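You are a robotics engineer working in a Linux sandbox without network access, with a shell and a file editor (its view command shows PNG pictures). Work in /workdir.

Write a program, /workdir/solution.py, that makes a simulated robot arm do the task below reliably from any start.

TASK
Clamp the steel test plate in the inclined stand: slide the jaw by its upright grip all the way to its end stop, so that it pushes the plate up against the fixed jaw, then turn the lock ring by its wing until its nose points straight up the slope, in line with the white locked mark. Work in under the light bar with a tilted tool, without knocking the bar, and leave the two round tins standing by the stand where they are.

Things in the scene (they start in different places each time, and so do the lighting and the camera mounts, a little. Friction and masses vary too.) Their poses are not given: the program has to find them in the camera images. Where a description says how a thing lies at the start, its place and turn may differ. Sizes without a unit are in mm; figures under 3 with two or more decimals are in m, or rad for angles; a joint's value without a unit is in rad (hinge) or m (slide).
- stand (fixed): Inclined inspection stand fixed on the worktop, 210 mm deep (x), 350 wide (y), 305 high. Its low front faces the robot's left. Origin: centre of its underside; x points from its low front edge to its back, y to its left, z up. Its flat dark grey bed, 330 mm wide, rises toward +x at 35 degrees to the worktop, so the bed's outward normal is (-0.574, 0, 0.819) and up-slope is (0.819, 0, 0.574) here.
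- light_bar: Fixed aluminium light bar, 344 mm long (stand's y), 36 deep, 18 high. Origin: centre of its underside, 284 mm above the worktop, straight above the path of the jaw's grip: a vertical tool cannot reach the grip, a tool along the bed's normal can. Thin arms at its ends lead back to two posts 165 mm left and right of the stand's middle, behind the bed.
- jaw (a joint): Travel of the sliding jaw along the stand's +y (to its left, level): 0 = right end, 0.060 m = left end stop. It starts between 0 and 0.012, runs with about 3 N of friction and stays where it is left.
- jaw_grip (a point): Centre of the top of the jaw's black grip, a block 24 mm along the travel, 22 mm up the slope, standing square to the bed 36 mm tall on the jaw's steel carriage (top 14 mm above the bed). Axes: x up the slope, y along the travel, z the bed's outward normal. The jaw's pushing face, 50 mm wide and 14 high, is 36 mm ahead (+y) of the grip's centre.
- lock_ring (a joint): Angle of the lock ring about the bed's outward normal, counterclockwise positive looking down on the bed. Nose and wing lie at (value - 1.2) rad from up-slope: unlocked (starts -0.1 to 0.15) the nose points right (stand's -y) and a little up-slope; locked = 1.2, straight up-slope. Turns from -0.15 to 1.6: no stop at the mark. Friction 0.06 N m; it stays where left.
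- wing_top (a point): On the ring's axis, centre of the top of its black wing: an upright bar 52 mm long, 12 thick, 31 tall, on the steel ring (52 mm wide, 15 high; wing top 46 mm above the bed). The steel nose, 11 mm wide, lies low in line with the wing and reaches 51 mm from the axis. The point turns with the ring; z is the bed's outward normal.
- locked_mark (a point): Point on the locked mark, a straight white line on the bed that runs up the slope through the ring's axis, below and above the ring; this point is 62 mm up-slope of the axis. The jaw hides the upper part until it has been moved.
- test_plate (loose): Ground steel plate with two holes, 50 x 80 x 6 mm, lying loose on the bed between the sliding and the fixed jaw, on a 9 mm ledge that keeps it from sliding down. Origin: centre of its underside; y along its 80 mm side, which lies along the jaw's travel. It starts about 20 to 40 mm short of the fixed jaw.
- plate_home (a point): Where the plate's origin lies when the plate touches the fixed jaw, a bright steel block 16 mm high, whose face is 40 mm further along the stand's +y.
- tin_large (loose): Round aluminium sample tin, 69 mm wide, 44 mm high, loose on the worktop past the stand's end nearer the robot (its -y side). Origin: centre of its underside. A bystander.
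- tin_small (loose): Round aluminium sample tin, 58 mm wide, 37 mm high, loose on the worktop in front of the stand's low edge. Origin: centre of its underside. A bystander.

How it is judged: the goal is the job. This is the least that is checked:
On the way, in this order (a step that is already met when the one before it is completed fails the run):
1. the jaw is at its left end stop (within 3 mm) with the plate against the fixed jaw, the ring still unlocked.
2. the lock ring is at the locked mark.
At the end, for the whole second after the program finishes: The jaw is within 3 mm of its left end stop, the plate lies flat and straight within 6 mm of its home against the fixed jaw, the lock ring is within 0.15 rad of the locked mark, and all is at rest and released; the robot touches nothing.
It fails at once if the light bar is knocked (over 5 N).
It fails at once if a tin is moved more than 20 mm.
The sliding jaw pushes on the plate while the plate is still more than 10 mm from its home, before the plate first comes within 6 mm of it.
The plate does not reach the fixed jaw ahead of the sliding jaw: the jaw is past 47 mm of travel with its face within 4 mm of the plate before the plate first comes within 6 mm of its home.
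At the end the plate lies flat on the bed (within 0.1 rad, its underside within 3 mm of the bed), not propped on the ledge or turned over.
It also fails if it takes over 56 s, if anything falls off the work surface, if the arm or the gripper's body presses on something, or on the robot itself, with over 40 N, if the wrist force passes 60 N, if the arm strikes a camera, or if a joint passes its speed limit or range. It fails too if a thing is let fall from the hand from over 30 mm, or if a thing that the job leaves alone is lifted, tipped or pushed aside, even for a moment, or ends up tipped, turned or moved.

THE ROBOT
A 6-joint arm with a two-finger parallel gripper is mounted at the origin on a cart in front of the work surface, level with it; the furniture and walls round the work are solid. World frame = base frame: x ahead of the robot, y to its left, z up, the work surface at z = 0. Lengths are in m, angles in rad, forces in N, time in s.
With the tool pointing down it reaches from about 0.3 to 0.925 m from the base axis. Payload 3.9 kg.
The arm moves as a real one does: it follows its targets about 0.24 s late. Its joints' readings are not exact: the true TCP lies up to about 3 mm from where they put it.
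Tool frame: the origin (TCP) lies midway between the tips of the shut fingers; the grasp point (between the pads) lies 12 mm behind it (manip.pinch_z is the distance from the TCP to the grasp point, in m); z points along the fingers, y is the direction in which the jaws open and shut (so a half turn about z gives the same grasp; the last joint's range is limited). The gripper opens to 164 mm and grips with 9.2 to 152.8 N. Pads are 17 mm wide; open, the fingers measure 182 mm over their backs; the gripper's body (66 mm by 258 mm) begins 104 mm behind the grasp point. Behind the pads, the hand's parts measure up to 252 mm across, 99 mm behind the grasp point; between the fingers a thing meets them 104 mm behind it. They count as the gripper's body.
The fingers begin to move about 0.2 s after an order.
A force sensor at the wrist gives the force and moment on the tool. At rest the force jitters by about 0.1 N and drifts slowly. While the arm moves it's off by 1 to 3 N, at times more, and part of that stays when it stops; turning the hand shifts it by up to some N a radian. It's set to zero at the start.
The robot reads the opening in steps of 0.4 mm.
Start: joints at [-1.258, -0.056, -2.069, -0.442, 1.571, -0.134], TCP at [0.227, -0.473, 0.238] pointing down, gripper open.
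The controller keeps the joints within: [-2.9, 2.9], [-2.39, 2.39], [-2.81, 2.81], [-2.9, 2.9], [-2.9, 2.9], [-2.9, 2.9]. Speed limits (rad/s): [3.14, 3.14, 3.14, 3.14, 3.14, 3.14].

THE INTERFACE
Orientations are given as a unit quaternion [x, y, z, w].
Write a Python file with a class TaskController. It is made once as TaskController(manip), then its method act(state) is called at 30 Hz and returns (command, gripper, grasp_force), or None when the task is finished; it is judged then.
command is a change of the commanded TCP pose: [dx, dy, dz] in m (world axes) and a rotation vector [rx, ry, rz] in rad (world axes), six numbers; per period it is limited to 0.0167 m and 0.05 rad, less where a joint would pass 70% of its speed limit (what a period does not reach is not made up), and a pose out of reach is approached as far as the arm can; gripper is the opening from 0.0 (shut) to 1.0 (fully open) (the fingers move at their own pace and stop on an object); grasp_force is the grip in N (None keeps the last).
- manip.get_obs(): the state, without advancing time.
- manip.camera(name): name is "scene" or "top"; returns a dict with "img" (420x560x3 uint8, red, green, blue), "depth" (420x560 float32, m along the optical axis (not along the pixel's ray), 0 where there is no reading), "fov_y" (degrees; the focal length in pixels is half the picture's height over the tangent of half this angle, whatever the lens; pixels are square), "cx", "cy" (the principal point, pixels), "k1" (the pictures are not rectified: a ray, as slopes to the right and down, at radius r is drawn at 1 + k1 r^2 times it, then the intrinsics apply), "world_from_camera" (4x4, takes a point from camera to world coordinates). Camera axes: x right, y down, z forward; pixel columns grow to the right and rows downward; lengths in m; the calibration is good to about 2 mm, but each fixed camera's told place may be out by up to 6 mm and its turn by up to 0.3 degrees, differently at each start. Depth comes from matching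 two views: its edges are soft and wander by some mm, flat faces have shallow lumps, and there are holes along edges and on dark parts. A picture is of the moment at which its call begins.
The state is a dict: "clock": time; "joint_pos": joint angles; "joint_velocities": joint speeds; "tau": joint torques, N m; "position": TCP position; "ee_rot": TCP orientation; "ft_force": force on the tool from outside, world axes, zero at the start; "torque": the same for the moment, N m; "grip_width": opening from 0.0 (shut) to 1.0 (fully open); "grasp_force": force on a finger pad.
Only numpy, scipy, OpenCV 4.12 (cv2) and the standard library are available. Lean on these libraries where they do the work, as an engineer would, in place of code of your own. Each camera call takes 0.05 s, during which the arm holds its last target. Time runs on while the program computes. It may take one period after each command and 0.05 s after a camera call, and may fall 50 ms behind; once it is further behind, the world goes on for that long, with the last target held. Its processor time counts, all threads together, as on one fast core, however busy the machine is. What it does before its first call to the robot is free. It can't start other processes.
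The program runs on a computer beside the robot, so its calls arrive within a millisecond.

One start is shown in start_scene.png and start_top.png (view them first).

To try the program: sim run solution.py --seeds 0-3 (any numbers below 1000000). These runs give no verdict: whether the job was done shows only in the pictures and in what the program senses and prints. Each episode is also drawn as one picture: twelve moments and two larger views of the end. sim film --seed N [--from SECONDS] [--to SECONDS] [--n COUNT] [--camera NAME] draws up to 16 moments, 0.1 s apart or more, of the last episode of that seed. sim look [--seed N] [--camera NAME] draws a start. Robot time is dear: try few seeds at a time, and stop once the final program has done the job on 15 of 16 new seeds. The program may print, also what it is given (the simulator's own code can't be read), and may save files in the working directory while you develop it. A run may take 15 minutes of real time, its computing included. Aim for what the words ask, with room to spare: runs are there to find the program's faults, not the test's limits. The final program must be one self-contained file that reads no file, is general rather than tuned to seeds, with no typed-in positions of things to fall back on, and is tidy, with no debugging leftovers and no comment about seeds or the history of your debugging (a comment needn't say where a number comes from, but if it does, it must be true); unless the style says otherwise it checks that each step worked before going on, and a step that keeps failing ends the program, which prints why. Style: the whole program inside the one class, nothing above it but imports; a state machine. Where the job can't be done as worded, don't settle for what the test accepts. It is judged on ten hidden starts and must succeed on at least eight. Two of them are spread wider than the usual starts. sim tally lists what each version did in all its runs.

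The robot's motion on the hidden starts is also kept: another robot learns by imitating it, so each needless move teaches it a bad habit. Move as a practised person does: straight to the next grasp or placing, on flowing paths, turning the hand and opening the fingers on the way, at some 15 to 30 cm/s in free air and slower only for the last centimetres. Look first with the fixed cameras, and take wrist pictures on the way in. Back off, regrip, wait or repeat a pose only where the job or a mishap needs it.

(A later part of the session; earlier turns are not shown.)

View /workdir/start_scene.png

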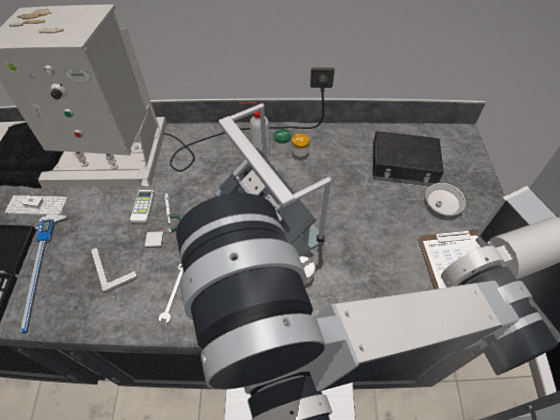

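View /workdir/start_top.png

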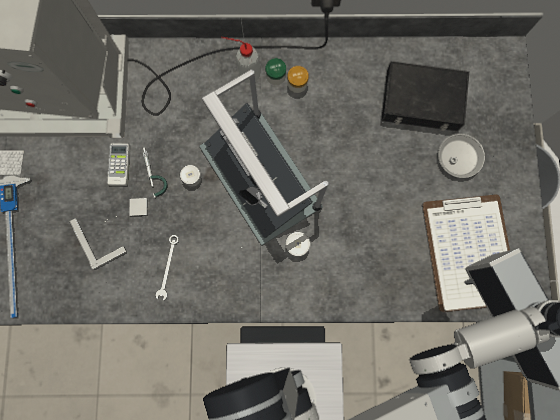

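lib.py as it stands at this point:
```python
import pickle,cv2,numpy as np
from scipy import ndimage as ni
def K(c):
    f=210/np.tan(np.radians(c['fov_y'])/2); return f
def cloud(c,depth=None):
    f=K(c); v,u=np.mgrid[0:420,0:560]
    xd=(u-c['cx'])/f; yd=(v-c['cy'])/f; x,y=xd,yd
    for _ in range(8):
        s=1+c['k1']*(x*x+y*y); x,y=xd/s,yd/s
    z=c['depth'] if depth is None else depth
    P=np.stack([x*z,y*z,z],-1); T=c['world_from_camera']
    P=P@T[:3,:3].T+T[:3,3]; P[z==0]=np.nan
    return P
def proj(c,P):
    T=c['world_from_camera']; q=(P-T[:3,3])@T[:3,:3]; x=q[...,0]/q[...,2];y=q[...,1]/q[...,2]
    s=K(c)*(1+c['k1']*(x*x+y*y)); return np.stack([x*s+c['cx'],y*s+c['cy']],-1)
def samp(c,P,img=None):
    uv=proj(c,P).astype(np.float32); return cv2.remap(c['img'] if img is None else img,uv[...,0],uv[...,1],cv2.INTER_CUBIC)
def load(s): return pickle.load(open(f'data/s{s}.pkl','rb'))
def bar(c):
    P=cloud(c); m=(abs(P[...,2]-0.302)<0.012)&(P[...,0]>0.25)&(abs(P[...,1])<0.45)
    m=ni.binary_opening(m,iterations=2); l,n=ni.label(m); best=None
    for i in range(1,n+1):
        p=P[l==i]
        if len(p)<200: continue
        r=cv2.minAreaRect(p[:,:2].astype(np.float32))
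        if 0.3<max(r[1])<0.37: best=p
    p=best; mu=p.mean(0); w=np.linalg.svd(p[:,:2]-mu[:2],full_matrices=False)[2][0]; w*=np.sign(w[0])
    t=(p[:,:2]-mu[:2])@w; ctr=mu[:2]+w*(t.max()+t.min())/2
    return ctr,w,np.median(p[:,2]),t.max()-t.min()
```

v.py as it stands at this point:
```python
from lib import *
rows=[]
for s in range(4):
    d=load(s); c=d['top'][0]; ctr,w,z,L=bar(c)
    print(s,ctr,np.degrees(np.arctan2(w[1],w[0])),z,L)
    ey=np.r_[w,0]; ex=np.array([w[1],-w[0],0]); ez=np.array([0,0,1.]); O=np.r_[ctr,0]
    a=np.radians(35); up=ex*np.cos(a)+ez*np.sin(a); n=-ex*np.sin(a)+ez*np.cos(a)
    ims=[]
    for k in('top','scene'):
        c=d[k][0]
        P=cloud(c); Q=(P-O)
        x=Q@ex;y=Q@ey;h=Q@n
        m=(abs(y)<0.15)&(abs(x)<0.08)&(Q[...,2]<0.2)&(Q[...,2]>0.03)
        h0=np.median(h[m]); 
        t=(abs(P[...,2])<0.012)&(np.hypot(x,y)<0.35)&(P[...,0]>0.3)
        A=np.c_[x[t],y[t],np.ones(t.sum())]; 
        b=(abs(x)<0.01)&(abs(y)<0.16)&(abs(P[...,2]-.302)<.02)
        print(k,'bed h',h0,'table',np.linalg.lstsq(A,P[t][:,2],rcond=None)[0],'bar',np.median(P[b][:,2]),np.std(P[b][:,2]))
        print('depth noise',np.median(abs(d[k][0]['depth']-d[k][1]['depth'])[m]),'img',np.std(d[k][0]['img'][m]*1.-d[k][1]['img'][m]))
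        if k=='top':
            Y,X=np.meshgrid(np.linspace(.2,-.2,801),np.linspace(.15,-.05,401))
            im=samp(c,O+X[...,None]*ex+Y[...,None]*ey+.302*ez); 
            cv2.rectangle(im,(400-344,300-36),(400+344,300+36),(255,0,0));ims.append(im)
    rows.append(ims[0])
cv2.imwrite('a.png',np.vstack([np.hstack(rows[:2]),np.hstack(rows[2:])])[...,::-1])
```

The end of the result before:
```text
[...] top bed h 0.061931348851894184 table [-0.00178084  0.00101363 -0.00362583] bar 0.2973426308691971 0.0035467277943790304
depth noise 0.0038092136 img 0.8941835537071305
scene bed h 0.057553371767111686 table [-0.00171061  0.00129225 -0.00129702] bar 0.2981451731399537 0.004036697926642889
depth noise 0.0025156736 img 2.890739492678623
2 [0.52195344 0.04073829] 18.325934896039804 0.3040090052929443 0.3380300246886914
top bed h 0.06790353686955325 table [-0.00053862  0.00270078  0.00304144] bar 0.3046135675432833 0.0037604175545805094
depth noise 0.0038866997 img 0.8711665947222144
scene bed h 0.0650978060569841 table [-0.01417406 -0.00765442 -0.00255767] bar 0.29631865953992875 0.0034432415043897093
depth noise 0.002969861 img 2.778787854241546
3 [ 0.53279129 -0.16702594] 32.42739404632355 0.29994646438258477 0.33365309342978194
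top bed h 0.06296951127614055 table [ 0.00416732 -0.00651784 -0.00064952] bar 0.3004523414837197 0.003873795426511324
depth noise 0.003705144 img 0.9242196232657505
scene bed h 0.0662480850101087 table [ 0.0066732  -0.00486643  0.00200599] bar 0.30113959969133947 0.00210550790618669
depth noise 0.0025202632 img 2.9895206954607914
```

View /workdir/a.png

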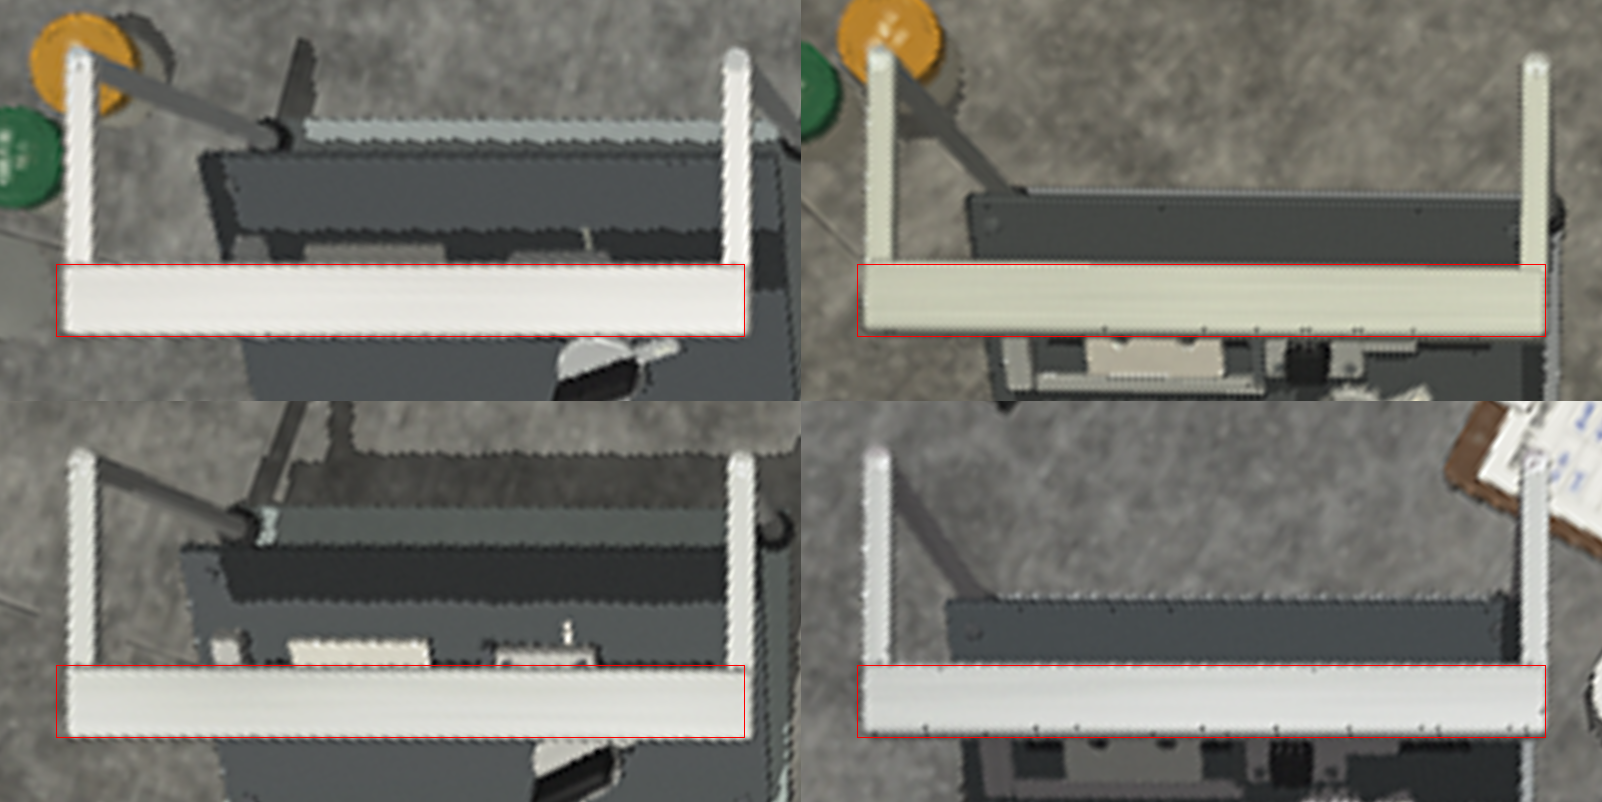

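```bash
cd /workdir; cat >> lib.py <<'E'
from scipy.optimize import least_squares
A35=np.radians(35)
def axes(yaw):
    ey=np.array([np.cos(yaw),np.sin(yaw),0]); ex=np.array([ey[1],-ey[0],0]); ez=np.array([0,0,1.])
    return ex,ey,ez,ex*np.cos(A35)+ez*np.sin(A35),-ex*np.sin(A35)+ez*np.cos(A35)
def level(c,ctr):
    P=cloud(c); t=(abs(P[...,2])<0.015)&(np.hypot(P[...,0]-ctr[0],P[...,1]-ctr[1])<0.35)&(P[...,0]>0.3)
    dz=np.median(P[t][:,2]); c=dict(c); T=c['world_from_camera'].copy(); T[2,3]-=dz; c['world_from_camera']=T; return c,dz
def refine(c,ctr,yaw,verbose=False):
    g=c['img'].astype(np.float32).mean(2)
    for it in range(3):
        ex,ey,ez,_,_=axes(yaw); O=np.r_[ctr,.302]
        t=np.linspace(-.008,.008,33)
        def edge(base,dirn):
            pr=samp(c,base[:,None,:]+t[None,:,None]*dirn,g); gr=-np.gradient(ni.gaussian_filter1d(pr,2,axis=1),axis=1)
            gr=np.maximum(gr,0)**2; return (gr*t).sum(1)/gr.sum(1)
        ys=np.linspace(-.15,.15,61)
        f=edge(O+ys[:,None]*ey-.018*ex,-ex); b=edge(O+ys[:,None]*ey+.018*ex,ex)
        xs=np.linspace(-.012,.1,30)
        l=edge(O+xs[:,None]*ex+.172*ey,ey); r=edge(O+xs[:,None]*ex-.172*ey,-ey)
        from scipy.stats import theilslopes as ts
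        F=ts(f,ys);B=ts(b,ys)
        if verbose and it==2: print('  edges',np.round(1e3*np.array([F[0],F[1],B[0],B[1],np.median(l),np.median(r)]),2))
        ctr=ctr+(ex*(B[1]-F[1])/2+ey*(np.median(l)-np.median(r))/2)[:2]; yaw-=(B[0]-F[0])/2
    return ctr,yaw
E
cat > v.py <<'E'
from lib import *
rows=[]
for s in range(4):
    d=load(s); ctr0,w,z,L=bar(d['top'][0]); ims=[]
    for k in('top','scene'):
        c,dz=level(d[k][0],ctr0); c['img']=np.mean([q['img'] for q in d[k]],0).astype(np.uint8)
        ctr,yaw=refine(c,ctr0,np.arctan2(w[1],w[0]),1)
        ex,ey,ez,up,n=axes(yaw); O=np.r_[ctr,0]
        Q=cloud(c)-O; x=Q@ex;y=Q@ey;h=Q@n
        m=(abs(y)<0.15)&(abs(x)<0.08)&(Q[...,2]<0.2)&(Q[...,2]>0.03)&(abs(h-.064)<.01)
        print(s,k,dz,ctr,np.degrees(yaw),'bed',np.median(h[m]))
        G=O+ez*(.0635+.05)/np.cos(A35)-.05*n
        for hh in (0.014,.048):
            Y,S=np.meshgrid(np.linspace(.17,-.17,341*2-1)[::1],np.linspace(.06,-.12,181*2-1))
            im=samp(c,G+S[...,None]*up+Y[...,None]*ey+hh*n); im=(255*(im/255.)**.6).astype(np.uint8)
            for yy in range(-160,170,20):
                for ss in range(-120,70,20): cv2.circle(im,(340-2*yy,120-2*ss),1,(255,0,0) if yy and ss else (0,255,0),-1)
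            ims.append(im)
    rows.append(np.vstack([np.hstack(ims[:2]),np.hstack(ims[2:])]))
cv2.imwrite('a.png',np.vstack(rows[:2])[...,::-1]);cv2.imwrite('b.png',np.vstack(rows[2:])[...,::-1])
E
python v.py
```

View /workdir/a.png

View /workdir/b.png

```text
  edges [-1.02 -0.46 -1.01 -0.47 -0.6  -0.56]
0 top -0.0012492760789951651 [0.61875303 0.03516785] 15.87274891911526 bed 0.06381931106181071
  edges [nan nan nan nan nan nan]
0 scene 0.004599450677127748 [nan nan] nan bed nan
  edges [-0.63 -0.86 -0.65 -0.91 -1.05 -1.1 ]
1 top -0.004050730062016283 [ 0.59553907 -0.04172634] 42.551395295453666 bed 0.06489502965134034
  edges [-2.63 -1.13  3.21 -0.24 -0.05 -1.42]
1 scene -0.002025373632451366 [ 0.59946101 -0.04802839] 42.602682146663675 bed 0.06351352681446398
  edges [-2.27 -0.94 -2.36 -0.94 -1.07 -1.11]
2 top 0.0033410490960605888 [0.51607756 0.04009974] 18.13903816194648 bed 0.06361191543856608
  edges [nan nan nan nan nan nan]
2 scene -0.0055233252068704886 [nan nan] nan bed nan
  edges [-1.4  -0.95 -1.35 -0.94 -0.95 -0.92]
3 top -0.0011291817367011792 [ 0.53209749 -0.16939904] 32.27973123212767 bed 0.06346913315037978
  edges [-0.3  -0.61 -0.29 -0.65 -1.27 -1.4 ]
3 scene 0.0018540012044343523 [ 0.52890242 -0.1633482 ] 32.28985785153053 bed 0.06136259299263418
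/workdir/lib.py:46: RuntimeWarning: invalid value encountered in divide
  gr=np.maximum(gr,0)**2; return (gr*t).sum(1)/gr.sum(1)
numpy/_core/fromnumeric.py:3860: RuntimeWarning: Mean of empty slice.
  return _methods._mean(a, axis=axis, dtype=dtype,
numpy/_core/_methods.py:144: RuntimeWarning: invalid value encountered in scalar divide
  ret = ret.dtype.type(ret / rcount)
```

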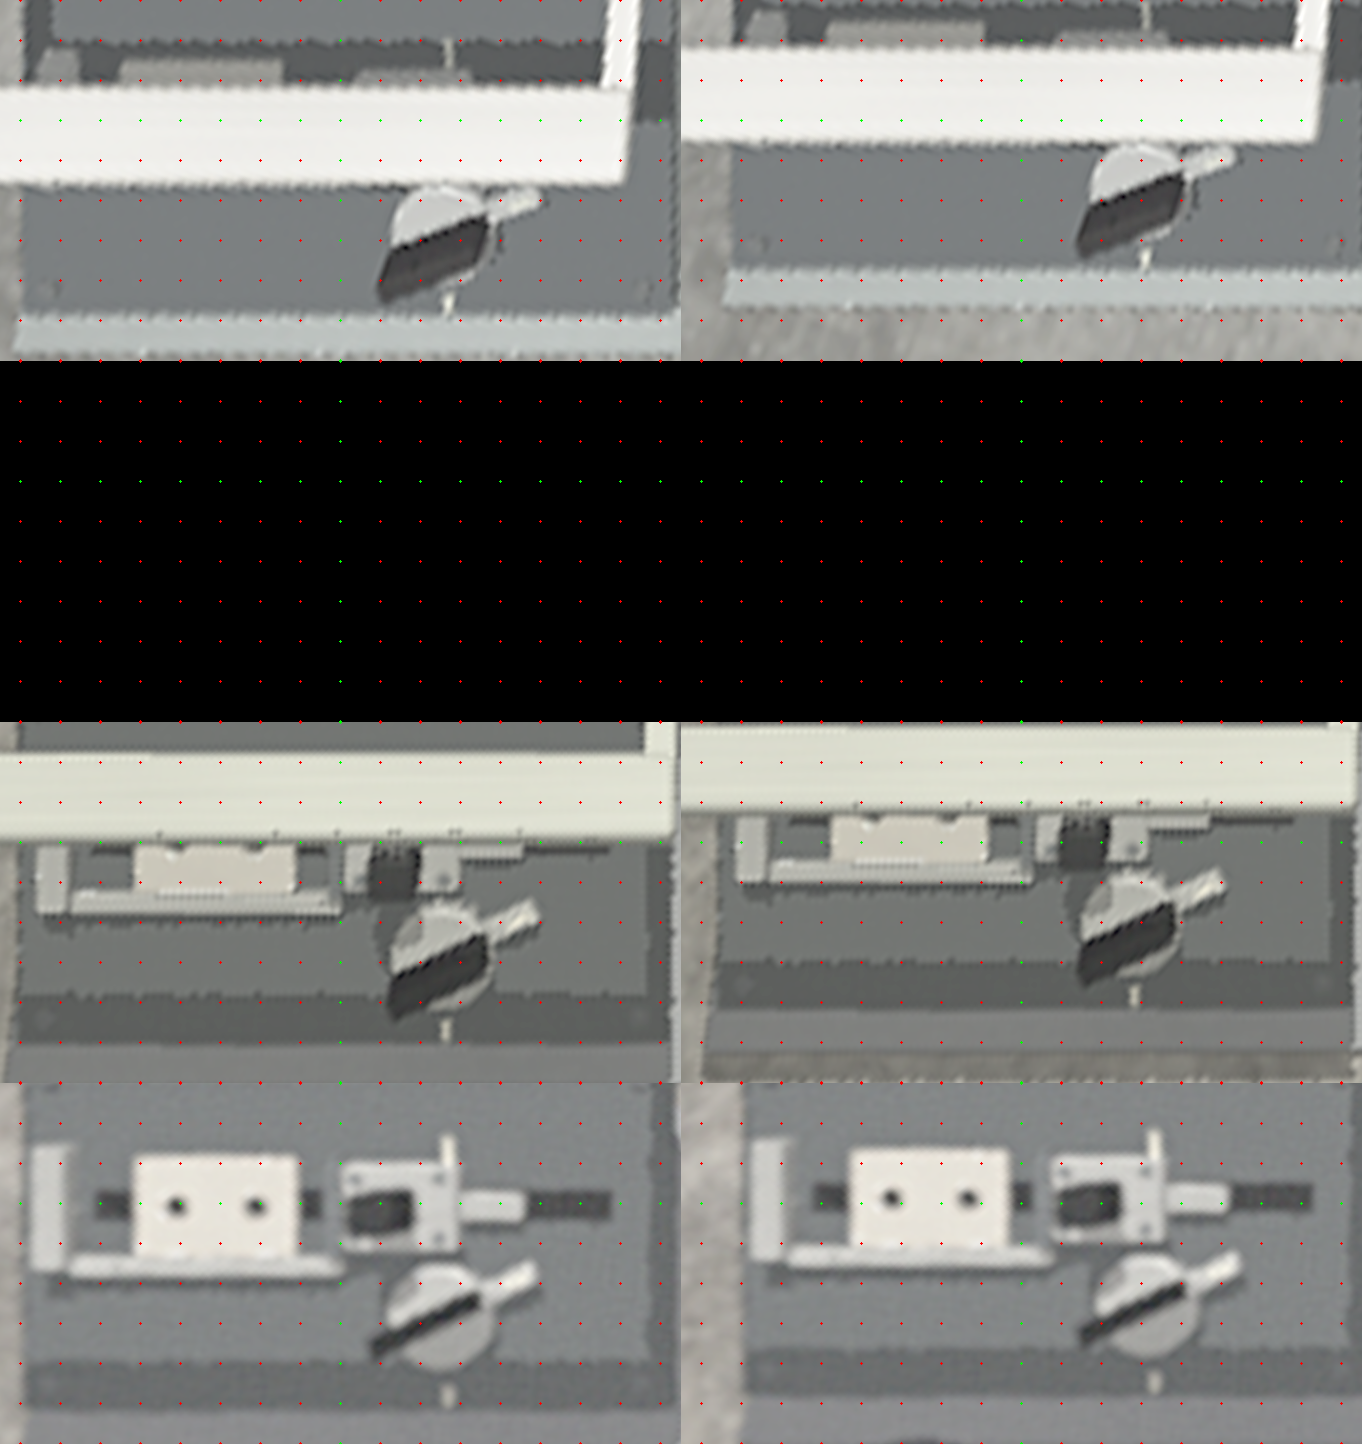

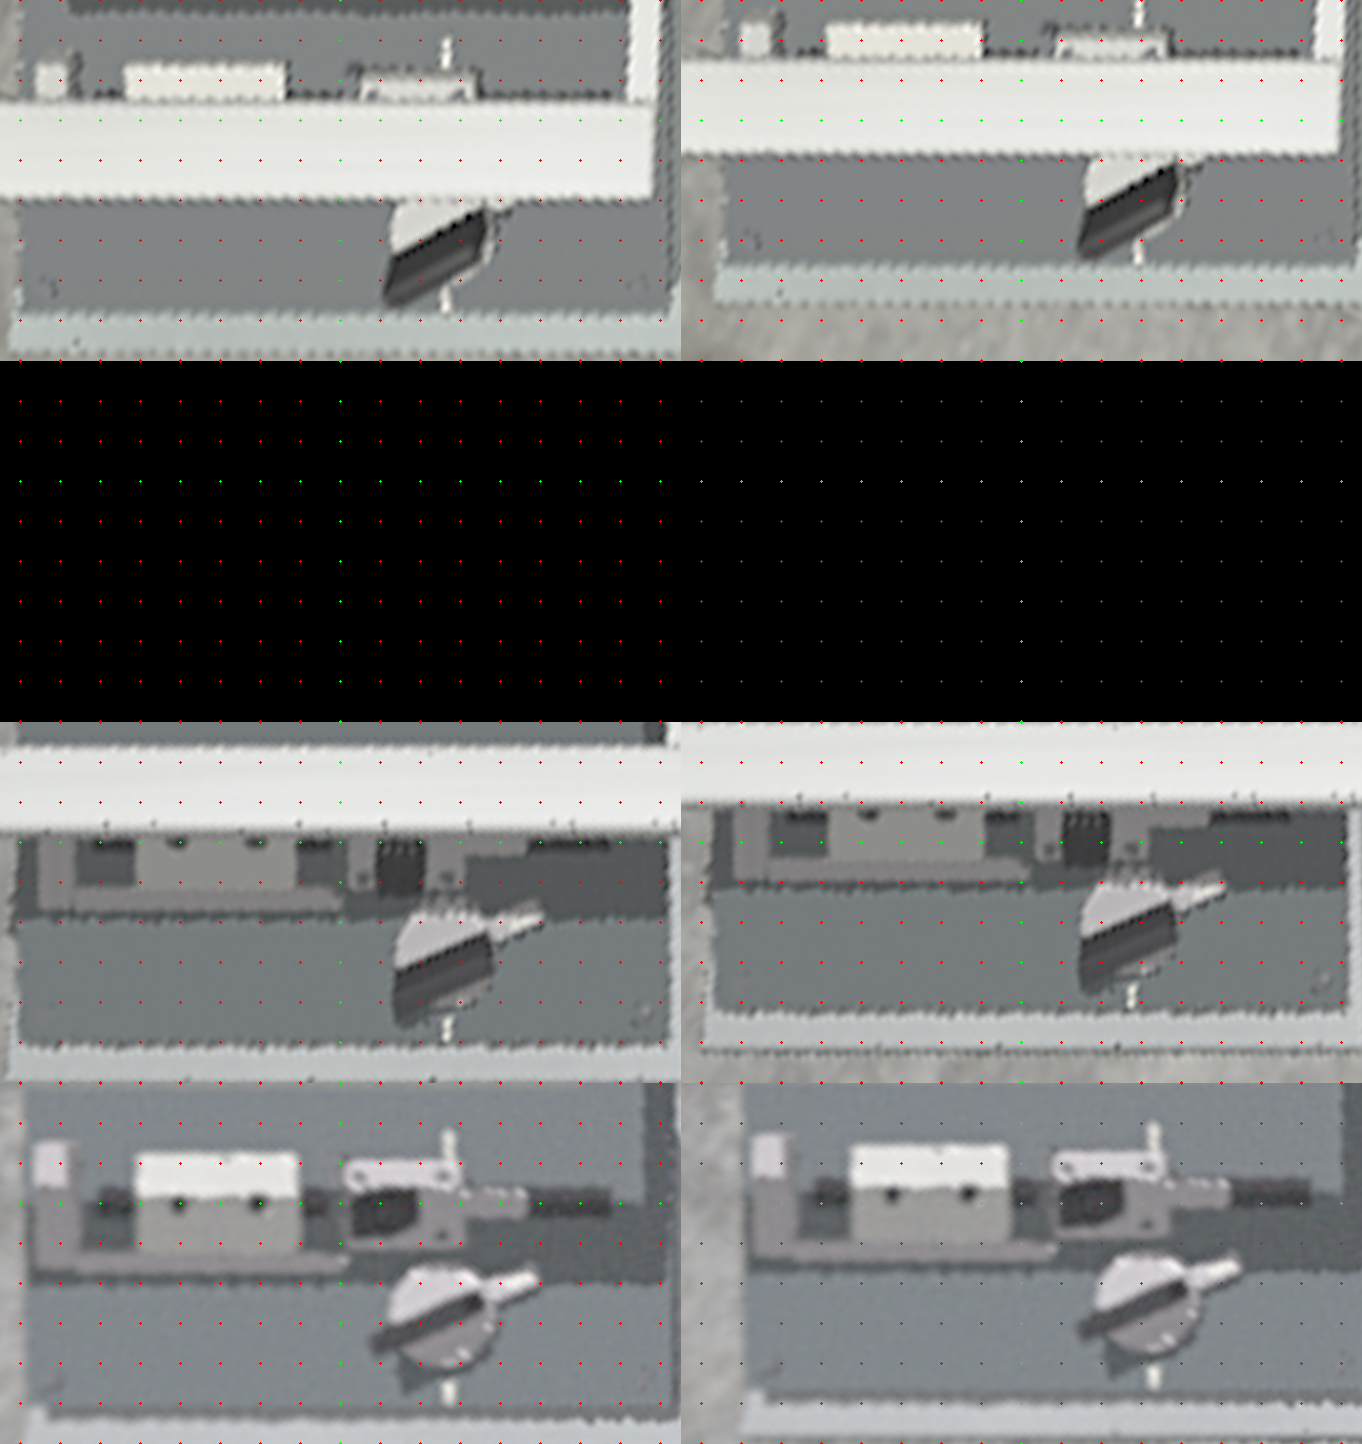

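```bash
cd /workdir; cat > probe.py <<'E'
import numpy as np, pickle
from scipy.spatial.transform import Rotation as R
class TaskController:
    def __init__(s, manip): s.m=manip; s.log=[]; s.pics=[]; s.g=s.run()
    def act(s, st):
        s.st=st; s.log.append(dict(st,cmd=getattr(s,'p',None)))
        return next(s.g,None)
    def go(s,p,r,T,g):
        p0,r0=s.p.copy(),s.r; rv=(r*r0.inv()).as_rotvec(); n=int(T*30)
        for i in range(1,n+16):
            u=min(i/n,1);u=u**3*(10-15*u+6*u*u)
            pn=p0+(p-p0)*u; rn=R.from_rotvec(rv*u)*r0
            c=np.r_[pn-s.p,(rn*s.r.inv()).as_rotvec()]; s.p,s.r=pn,rn
            yield c,g,20.
        s.pics.append((s.st,s.m.camera('top'),s.m.camera('scene')))
    def run(s):
        s.p=s.st['position'].copy(); s.r=R.from_quat(s.st['ee_rot'])
        def ori(yaw,tilt,tw):
            ey=np.array([np.cos(yaw),np.sin(yaw),0]); z=R.from_rotvec(-ey*tilt).apply([0,0,-1.]); y=-ey
            return R.from_rotvec(z*tw)*R.from_matrix(np.c_[np.cross(y,z),y,z])
        print(s.r.as_matrix())
        yield from s.go(np.array([.42,-.25,.42]),ori(.3,.2,0),2,.4)
        yield from s.go(np.array([.5,.1,.42]),ori(.3,.61,0),2.2,.4)
        yield from s.go(np.array([.5,.15,.42]),ori(.5,.7,1.2),2,.2)
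        yield from s.go(np.array([.5,.0,.5]),ori(.3,1.2,0),2.5,.0)
        pickle.dump((s.log,s.pics),open('/workdir/probe.pkl','wb'))
E
sim run probe.py --seeds 0 --film; ls pics
```

```text
seed 0: ran (12.4 s)
  peaks (forces smoothed over 0.04 s; joint_speed as a share of its limit): {'wrist_N': 1.16, 'joint_speed': 0.32}
  printed:
    [[ 4.32118380e-01 -9.01816879e-01 -1.52837248e-04]
     [-9.01816753e-01 -4.32118401e-01  4.80381256e-04]
     [-4.99259713e-04 -6.97503793e-05 -9.99999873e-01]]
seed 0 drawn, picture: /workdir/pics/film_5_0.png
1 run
film_5_0.png
```

View /workdir/pics/film_5_0.png

```bash
cd /workdir; cat > v.py <<'E'
from lib import *
from scipy.spatial.transform import Rotation as R
log,pics=pickle.load(open('probe.pkl','rb'))
cv2.imwrite('a.png',np.vstack([np.hstack([p[k]['img'] for p in pics]) for k in(1,2)])[...,::-1])
for l in log[::12]: print(round(l['clock'],2),l['joint_pos'].round(2),l['position'].round(4),None if l['cmd'] is None else l['cmd'].round(4),l['ft_force'].round(1),l['torque'].round(2),round(l['grip_width'],3))
# POE fit
Q=np.array([l['joint_pos'] for l in log[::3]]);P=np.array([l['position'] for l in log[::3]]);RR=R.from_quat([l['ee_rot'] for l in log[::3]])
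import itertools
best=[]
for ax in itertools.product(*[[(0,0,1)],[(0,1,0),(0,-1,0)],[(0,1,0),(0,-1,0)],[(0,1,0),(0,-1,0),(0,0,1),(0,0,-1),(1,0,0),(-1,0,0)],[(0,1,0),(0,-1,0),(0,0,1),(0,0,-1),(1,0,0),(-1,0,0)],[(0,1,0),(0,-1,0),(0,0,1),(0,0,-1),(1,0,0),(-1,0,0)]]):
    r=R.identity(len(Q))
    for j in range(6): r=r*R.from_rotvec(Q[:,j:j+1]*np.array(ax[j]))
    e=r.inv()*RR; best.append(((e*e.mean().inv()).magnitude().max(),ax,e.mean().as_matrix().round(3)))
best.sort(key=lambda b:b[0]); print(best[:2])
ax=best[0][1]; r=R.identity(len(Q));A=[]
for j in range(6): r=r*R.from_rotvec(Q[:,j:j+1]*np.array(ax[j])); A.append(r.as_matrix())
A=np.concatenate(A,2).reshape(-1,18); x=np.linalg.lstsq(A,P.ravel(),rcond=1e-5)[0]; print(x.reshape(6,3).round(4),abs(A@x-P.ravel()).max())
ims=[]
for st,t,sc in pics:
  row=[]
  for c in(t,sc):
    p=(cloud(c).reshape(-1,3)-st['position'])@R.from_quat(st['ee_rot']).as_matrix(); col=c['img'].reshape(-1,3)
    m=(abs(p[:,0])<.12)&(abs(p[:,1])<.2)&(p[:,2]<.02)&(p[:,2]>-.45)
    im=np.full((480,660,3),(0,0,90),np.uint8)
    for g in range(0,480,50): im[g+20 if g+20<480 else 0]=(0,120,0)
    for g in (20,70,120,170,220,250,300,350,400,450,500,550,600,650): im[:,g]=(0,120,0)
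    for q,k in zip(p[m]*1000,col[m]):
        cv2.circle(im,(int(120+q[0]),int(20-q[2])),1,k.tolist(),-1);cv2.circle(im,(int(450+q[1]),int(20-q[2])),1,k.tolist(),-1)
    row.append(im)
  ims.append(np.hstack(row))
cv2.imwrite('b.png',np.vstack(ims)[...,::-1])
E
python v.py
```

View /workdir/a.png

View /workdir/b.png

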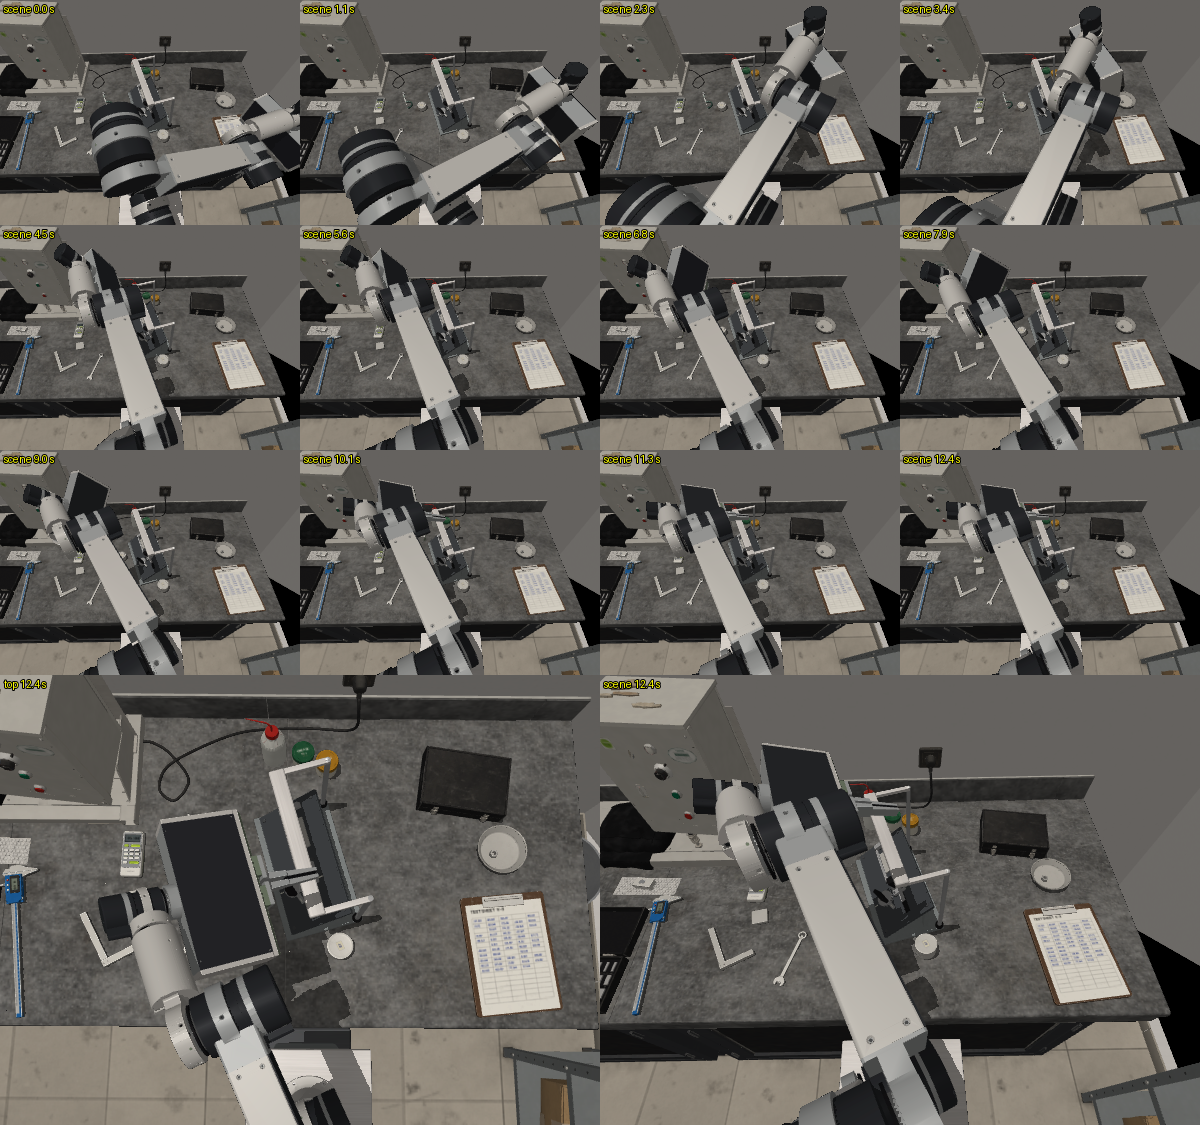

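```text
0.0 [-1.26 -0.06 -2.07 -0.44  1.57 -0.13] [ 0.2268 -0.4734  0.2384] None [0. 0. 0.] [-0. -0.  0.] 0.999
0.4 [-1.25 -0.06 -2.07 -0.44  1.57 -0.13] [ 0.229  -0.4717  0.2413] [ 0.238  -0.4604  0.2489] [-0.9 -0.7 -0. ] [-0.06  0.05  0.01] 0.856
0.8 [-1.18 -0.14 -2.08 -0.4   1.57 -0.03] [ 0.258  -0.4387  0.2675] [ 0.2881 -0.4025  0.296 ] [-1.3 -0.4 -1.5] [ 0.   0.1 -0. ] 0.495
1.2 [-0.98 -0.27 -2.05 -0.3   1.55  0.21] [ 0.3204 -0.367   0.3246] [ 0.3587 -0.3209  0.3623] [ 1.1  1.2 -0.8] [ 0.22  0.09 -0.  ] 0.4
1.6 [-0.75 -0.33 -1.95 -0.19  1.49  0.49] [ 0.3843 -0.2924  0.385 ] [ 0.4088 -0.2629  0.4095] [0.6 1.9 0.5] [ 0.44  0.06 -0.  ] 0.4
2.0 [-0.62 -0.33 -1.88 -0.14  1.45  0.64] [ 0.4157 -0.2546  0.4161] [ 0.42 -0.25  0.42] [0.4 0.6 0. ] [0.51 0.12 0.01] 0.4
2.4 [-0.6  -0.33 -1.87 -0.13  1.45  0.66] [ 0.4198 -0.2503  0.4199] [ 0.42 -0.25  0.42] [-0.2  0.2 -0.7] [0.47 0.15 0.  ] 0.4
2.9 [-0.6  -0.33 -1.87 -0.13  1.45  0.66] [ 0.4204 -0.2495  0.4201] [ 0.4216 -0.2428  0.42  ] [ 0.3 -0.7 -0.7] [0.43 0.15 0.  ] 0.4
3.3 [-0.53 -0.35 -1.9  -0.15  1.41  0.73] [ 0.4267 -0.2222  0.4202] [ 0.435  -0.1842  0.42  ] [-0.1 -1.6 -0.8] [ 0.43  0.2  -0.01] 0.4
3.7 [-0.27 -0.39 -1.95 -0.17  1.29  0.97] [ 0.4466 -0.1387  0.4201] [ 0.46  -0.075  0.42 ] [-0.2 -1.4 -0.1] [ 0.72  0.26 -0.02] 0.4
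4.1 [ 0.08 -0.33 -1.91 -0.12  1.12  1.33] [ 0.4721 -0.0257  0.4196] [0.485  0.0342 0.42  ] [ 0.6 -0.7 -0.4] [1.07 0.3  0.01] 0.4
4.5 [ 0.32 -0.21 -1.8  -0.01  1.    1.59] [0.4919 0.064  0.4198] [0.4984 0.0928 0.42  ] [ 0.2  0.8 -1.3] [1.35 0.37 0.02] 0.4
4.9 [ 0.4  -0.15 -1.74  0.05  0.97  1.69] [0.4993 0.0971 0.4201] [0.5  0.1  0.42] [ 0.3  0.1 -0.6] [1.37 0.4  0.02] 0.4
5.3 [ 0.4  -0.14 -1.73  0.05  0.96  1.7 ] [0.5    0.0997 0.4202] [0.5  0.1  0.42] [ 0.1 -0.3 -0.7] [ 1.34  0.42 -0.  ] 0.4
5.8 [ 0.4  -0.14 -1.73  0.05  0.96  1.71] [0.5002 0.1005 0.4204] [0.5    0.1029 0.42  ] [ 0.1 -0.3 -0.7] [ 1.34  0.43 -0.01] 0.257
6.2 [ 0.42 -0.15 -1.75  0.03  0.96  1.86] [0.5004 0.1078 0.4202] [0.5    0.1159 0.42  ] [ 0.3 -0.6 -0.1] [1.31 0.45 0.01] 0.199
6.6 [ 0.46 -0.16 -1.78 -0.02  0.94  2.21] [0.5004 0.1239 0.4201] [0.5    0.1341 0.42  ] [ 0.  -1.2 -0.6] [1.3  0.56 0.01] 0.199
7.0 [ 0.51 -0.16 -1.8  -0.05  0.9   2.59] [0.5001 0.1404 0.4209] [0.5    0.1471 0.42  ] [ 0.5 -0.4  0.1] [ 1.36  0.7  -0.01] 0.199
7.4 [ 0.53 -0.15 -1.81 -0.06  0.87  2.79] [0.5001 0.1488 0.4209] [0.5  0.15 0.42] [ 0.6 -0.5  0.6] [1.35 0.74 0.  ] 0.199
7.8 [ 0.54 -0.15 -1.81 -0.06  0.87  2.82] [0.5001 0.1498 0.4202] [0.5  0.15 0.42] [ 1.2 -0.2 -0.1] [1.36 0.73 0.03] 0.199
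8.3 [ 0.54 -0.15 -1.81 -0.06  0.87  2.82] [0.5001 0.1497 0.4202] [0.5    0.1479 0.4211] [ 1.3 -0.4  0.4] [1.37 0.69 0.03] 0.143
8.7 [ 0.53 -0.14 -1.78 -0.01  0.85  2.77] [0.4999 0.1415 0.4245] [0.5    0.1294 0.431 ] [ 0.5 -1.   0.3] [1.45 0.71 0.  ] 0.002
9.1 [ 0.51 -0.13 -1.72  0.12  0.78  2.63] [0.5001 0.1138 0.4391] [0.5    0.0917 0.4511] [-0.  -0.7 -0.4] [1.64 0.61 0.01] 0.002
9.5 [ 0.49 -0.11 -1.67  0.27  0.66  2.4 ] [0.5    0.0719 0.4613] [0.5    0.0476 0.4746] [-0.2 -0.2 -0.1] [1.89 0.55 0.02] 0.002
9.9 [ 0.46 -0.13 -1.68  0.35  0.52  2.17] [0.5008 0.0317 0.4836] [0.5    0.014  0.4925] [-0.5  0.2 -1.2] [2.08 0.58 0.01] 0.002
10.3 [ 0.44 -0.16 -1.74  0.34  0.42  1.99] [0.5006 0.0068 0.4967] [0.5    0.0007 0.4996] [ 0.4 -0.9 -0.3] [2.16 0.64 0.01] 0.002
10.7 [ 0.44 -0.17 -1.76  0.32  0.4   1.94] [5.001e-01 3.000e-04 5.000e-01] [0.5 0.  0.5] [ 0.7 -0.6 -0.5] [2.19 0.68 0.  ] 0.002
[(np.float64(7.280219232244088e-16), ((0, 0, 1), (0, 1, 0), (0, -1, 0), (0, 1, 0), (0, 0, 1), (0, -1, 0)), array([[-0., -1., -0.],
       [ 0.,  0., -1.],
       [ 1., -0.,  0.]])), (np.float64(0.48165689000248896), ((0, 0, 1), (0, 1, 0), (0, -1, 0), (-1, 0, 0), (0, 0, 1), (0, -1, 0)), array([[ 0.103, -0.994, -0.024],
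       [ 0.099,  0.034, -0.994],
       [ 0.99 ,  0.1  ,  0.102]]))]
[[ 0.      0.0176  0.2735]
 [ 0.      0.0176  0.423 ]
 [ 0.      0.0176  0.3556]
 [-0.      0.0176  0.1113]
 [ 0.     -0.1526  0.1113]
 [-0.     -0.1526  0.    ]] 7.771561172376096e-16
```

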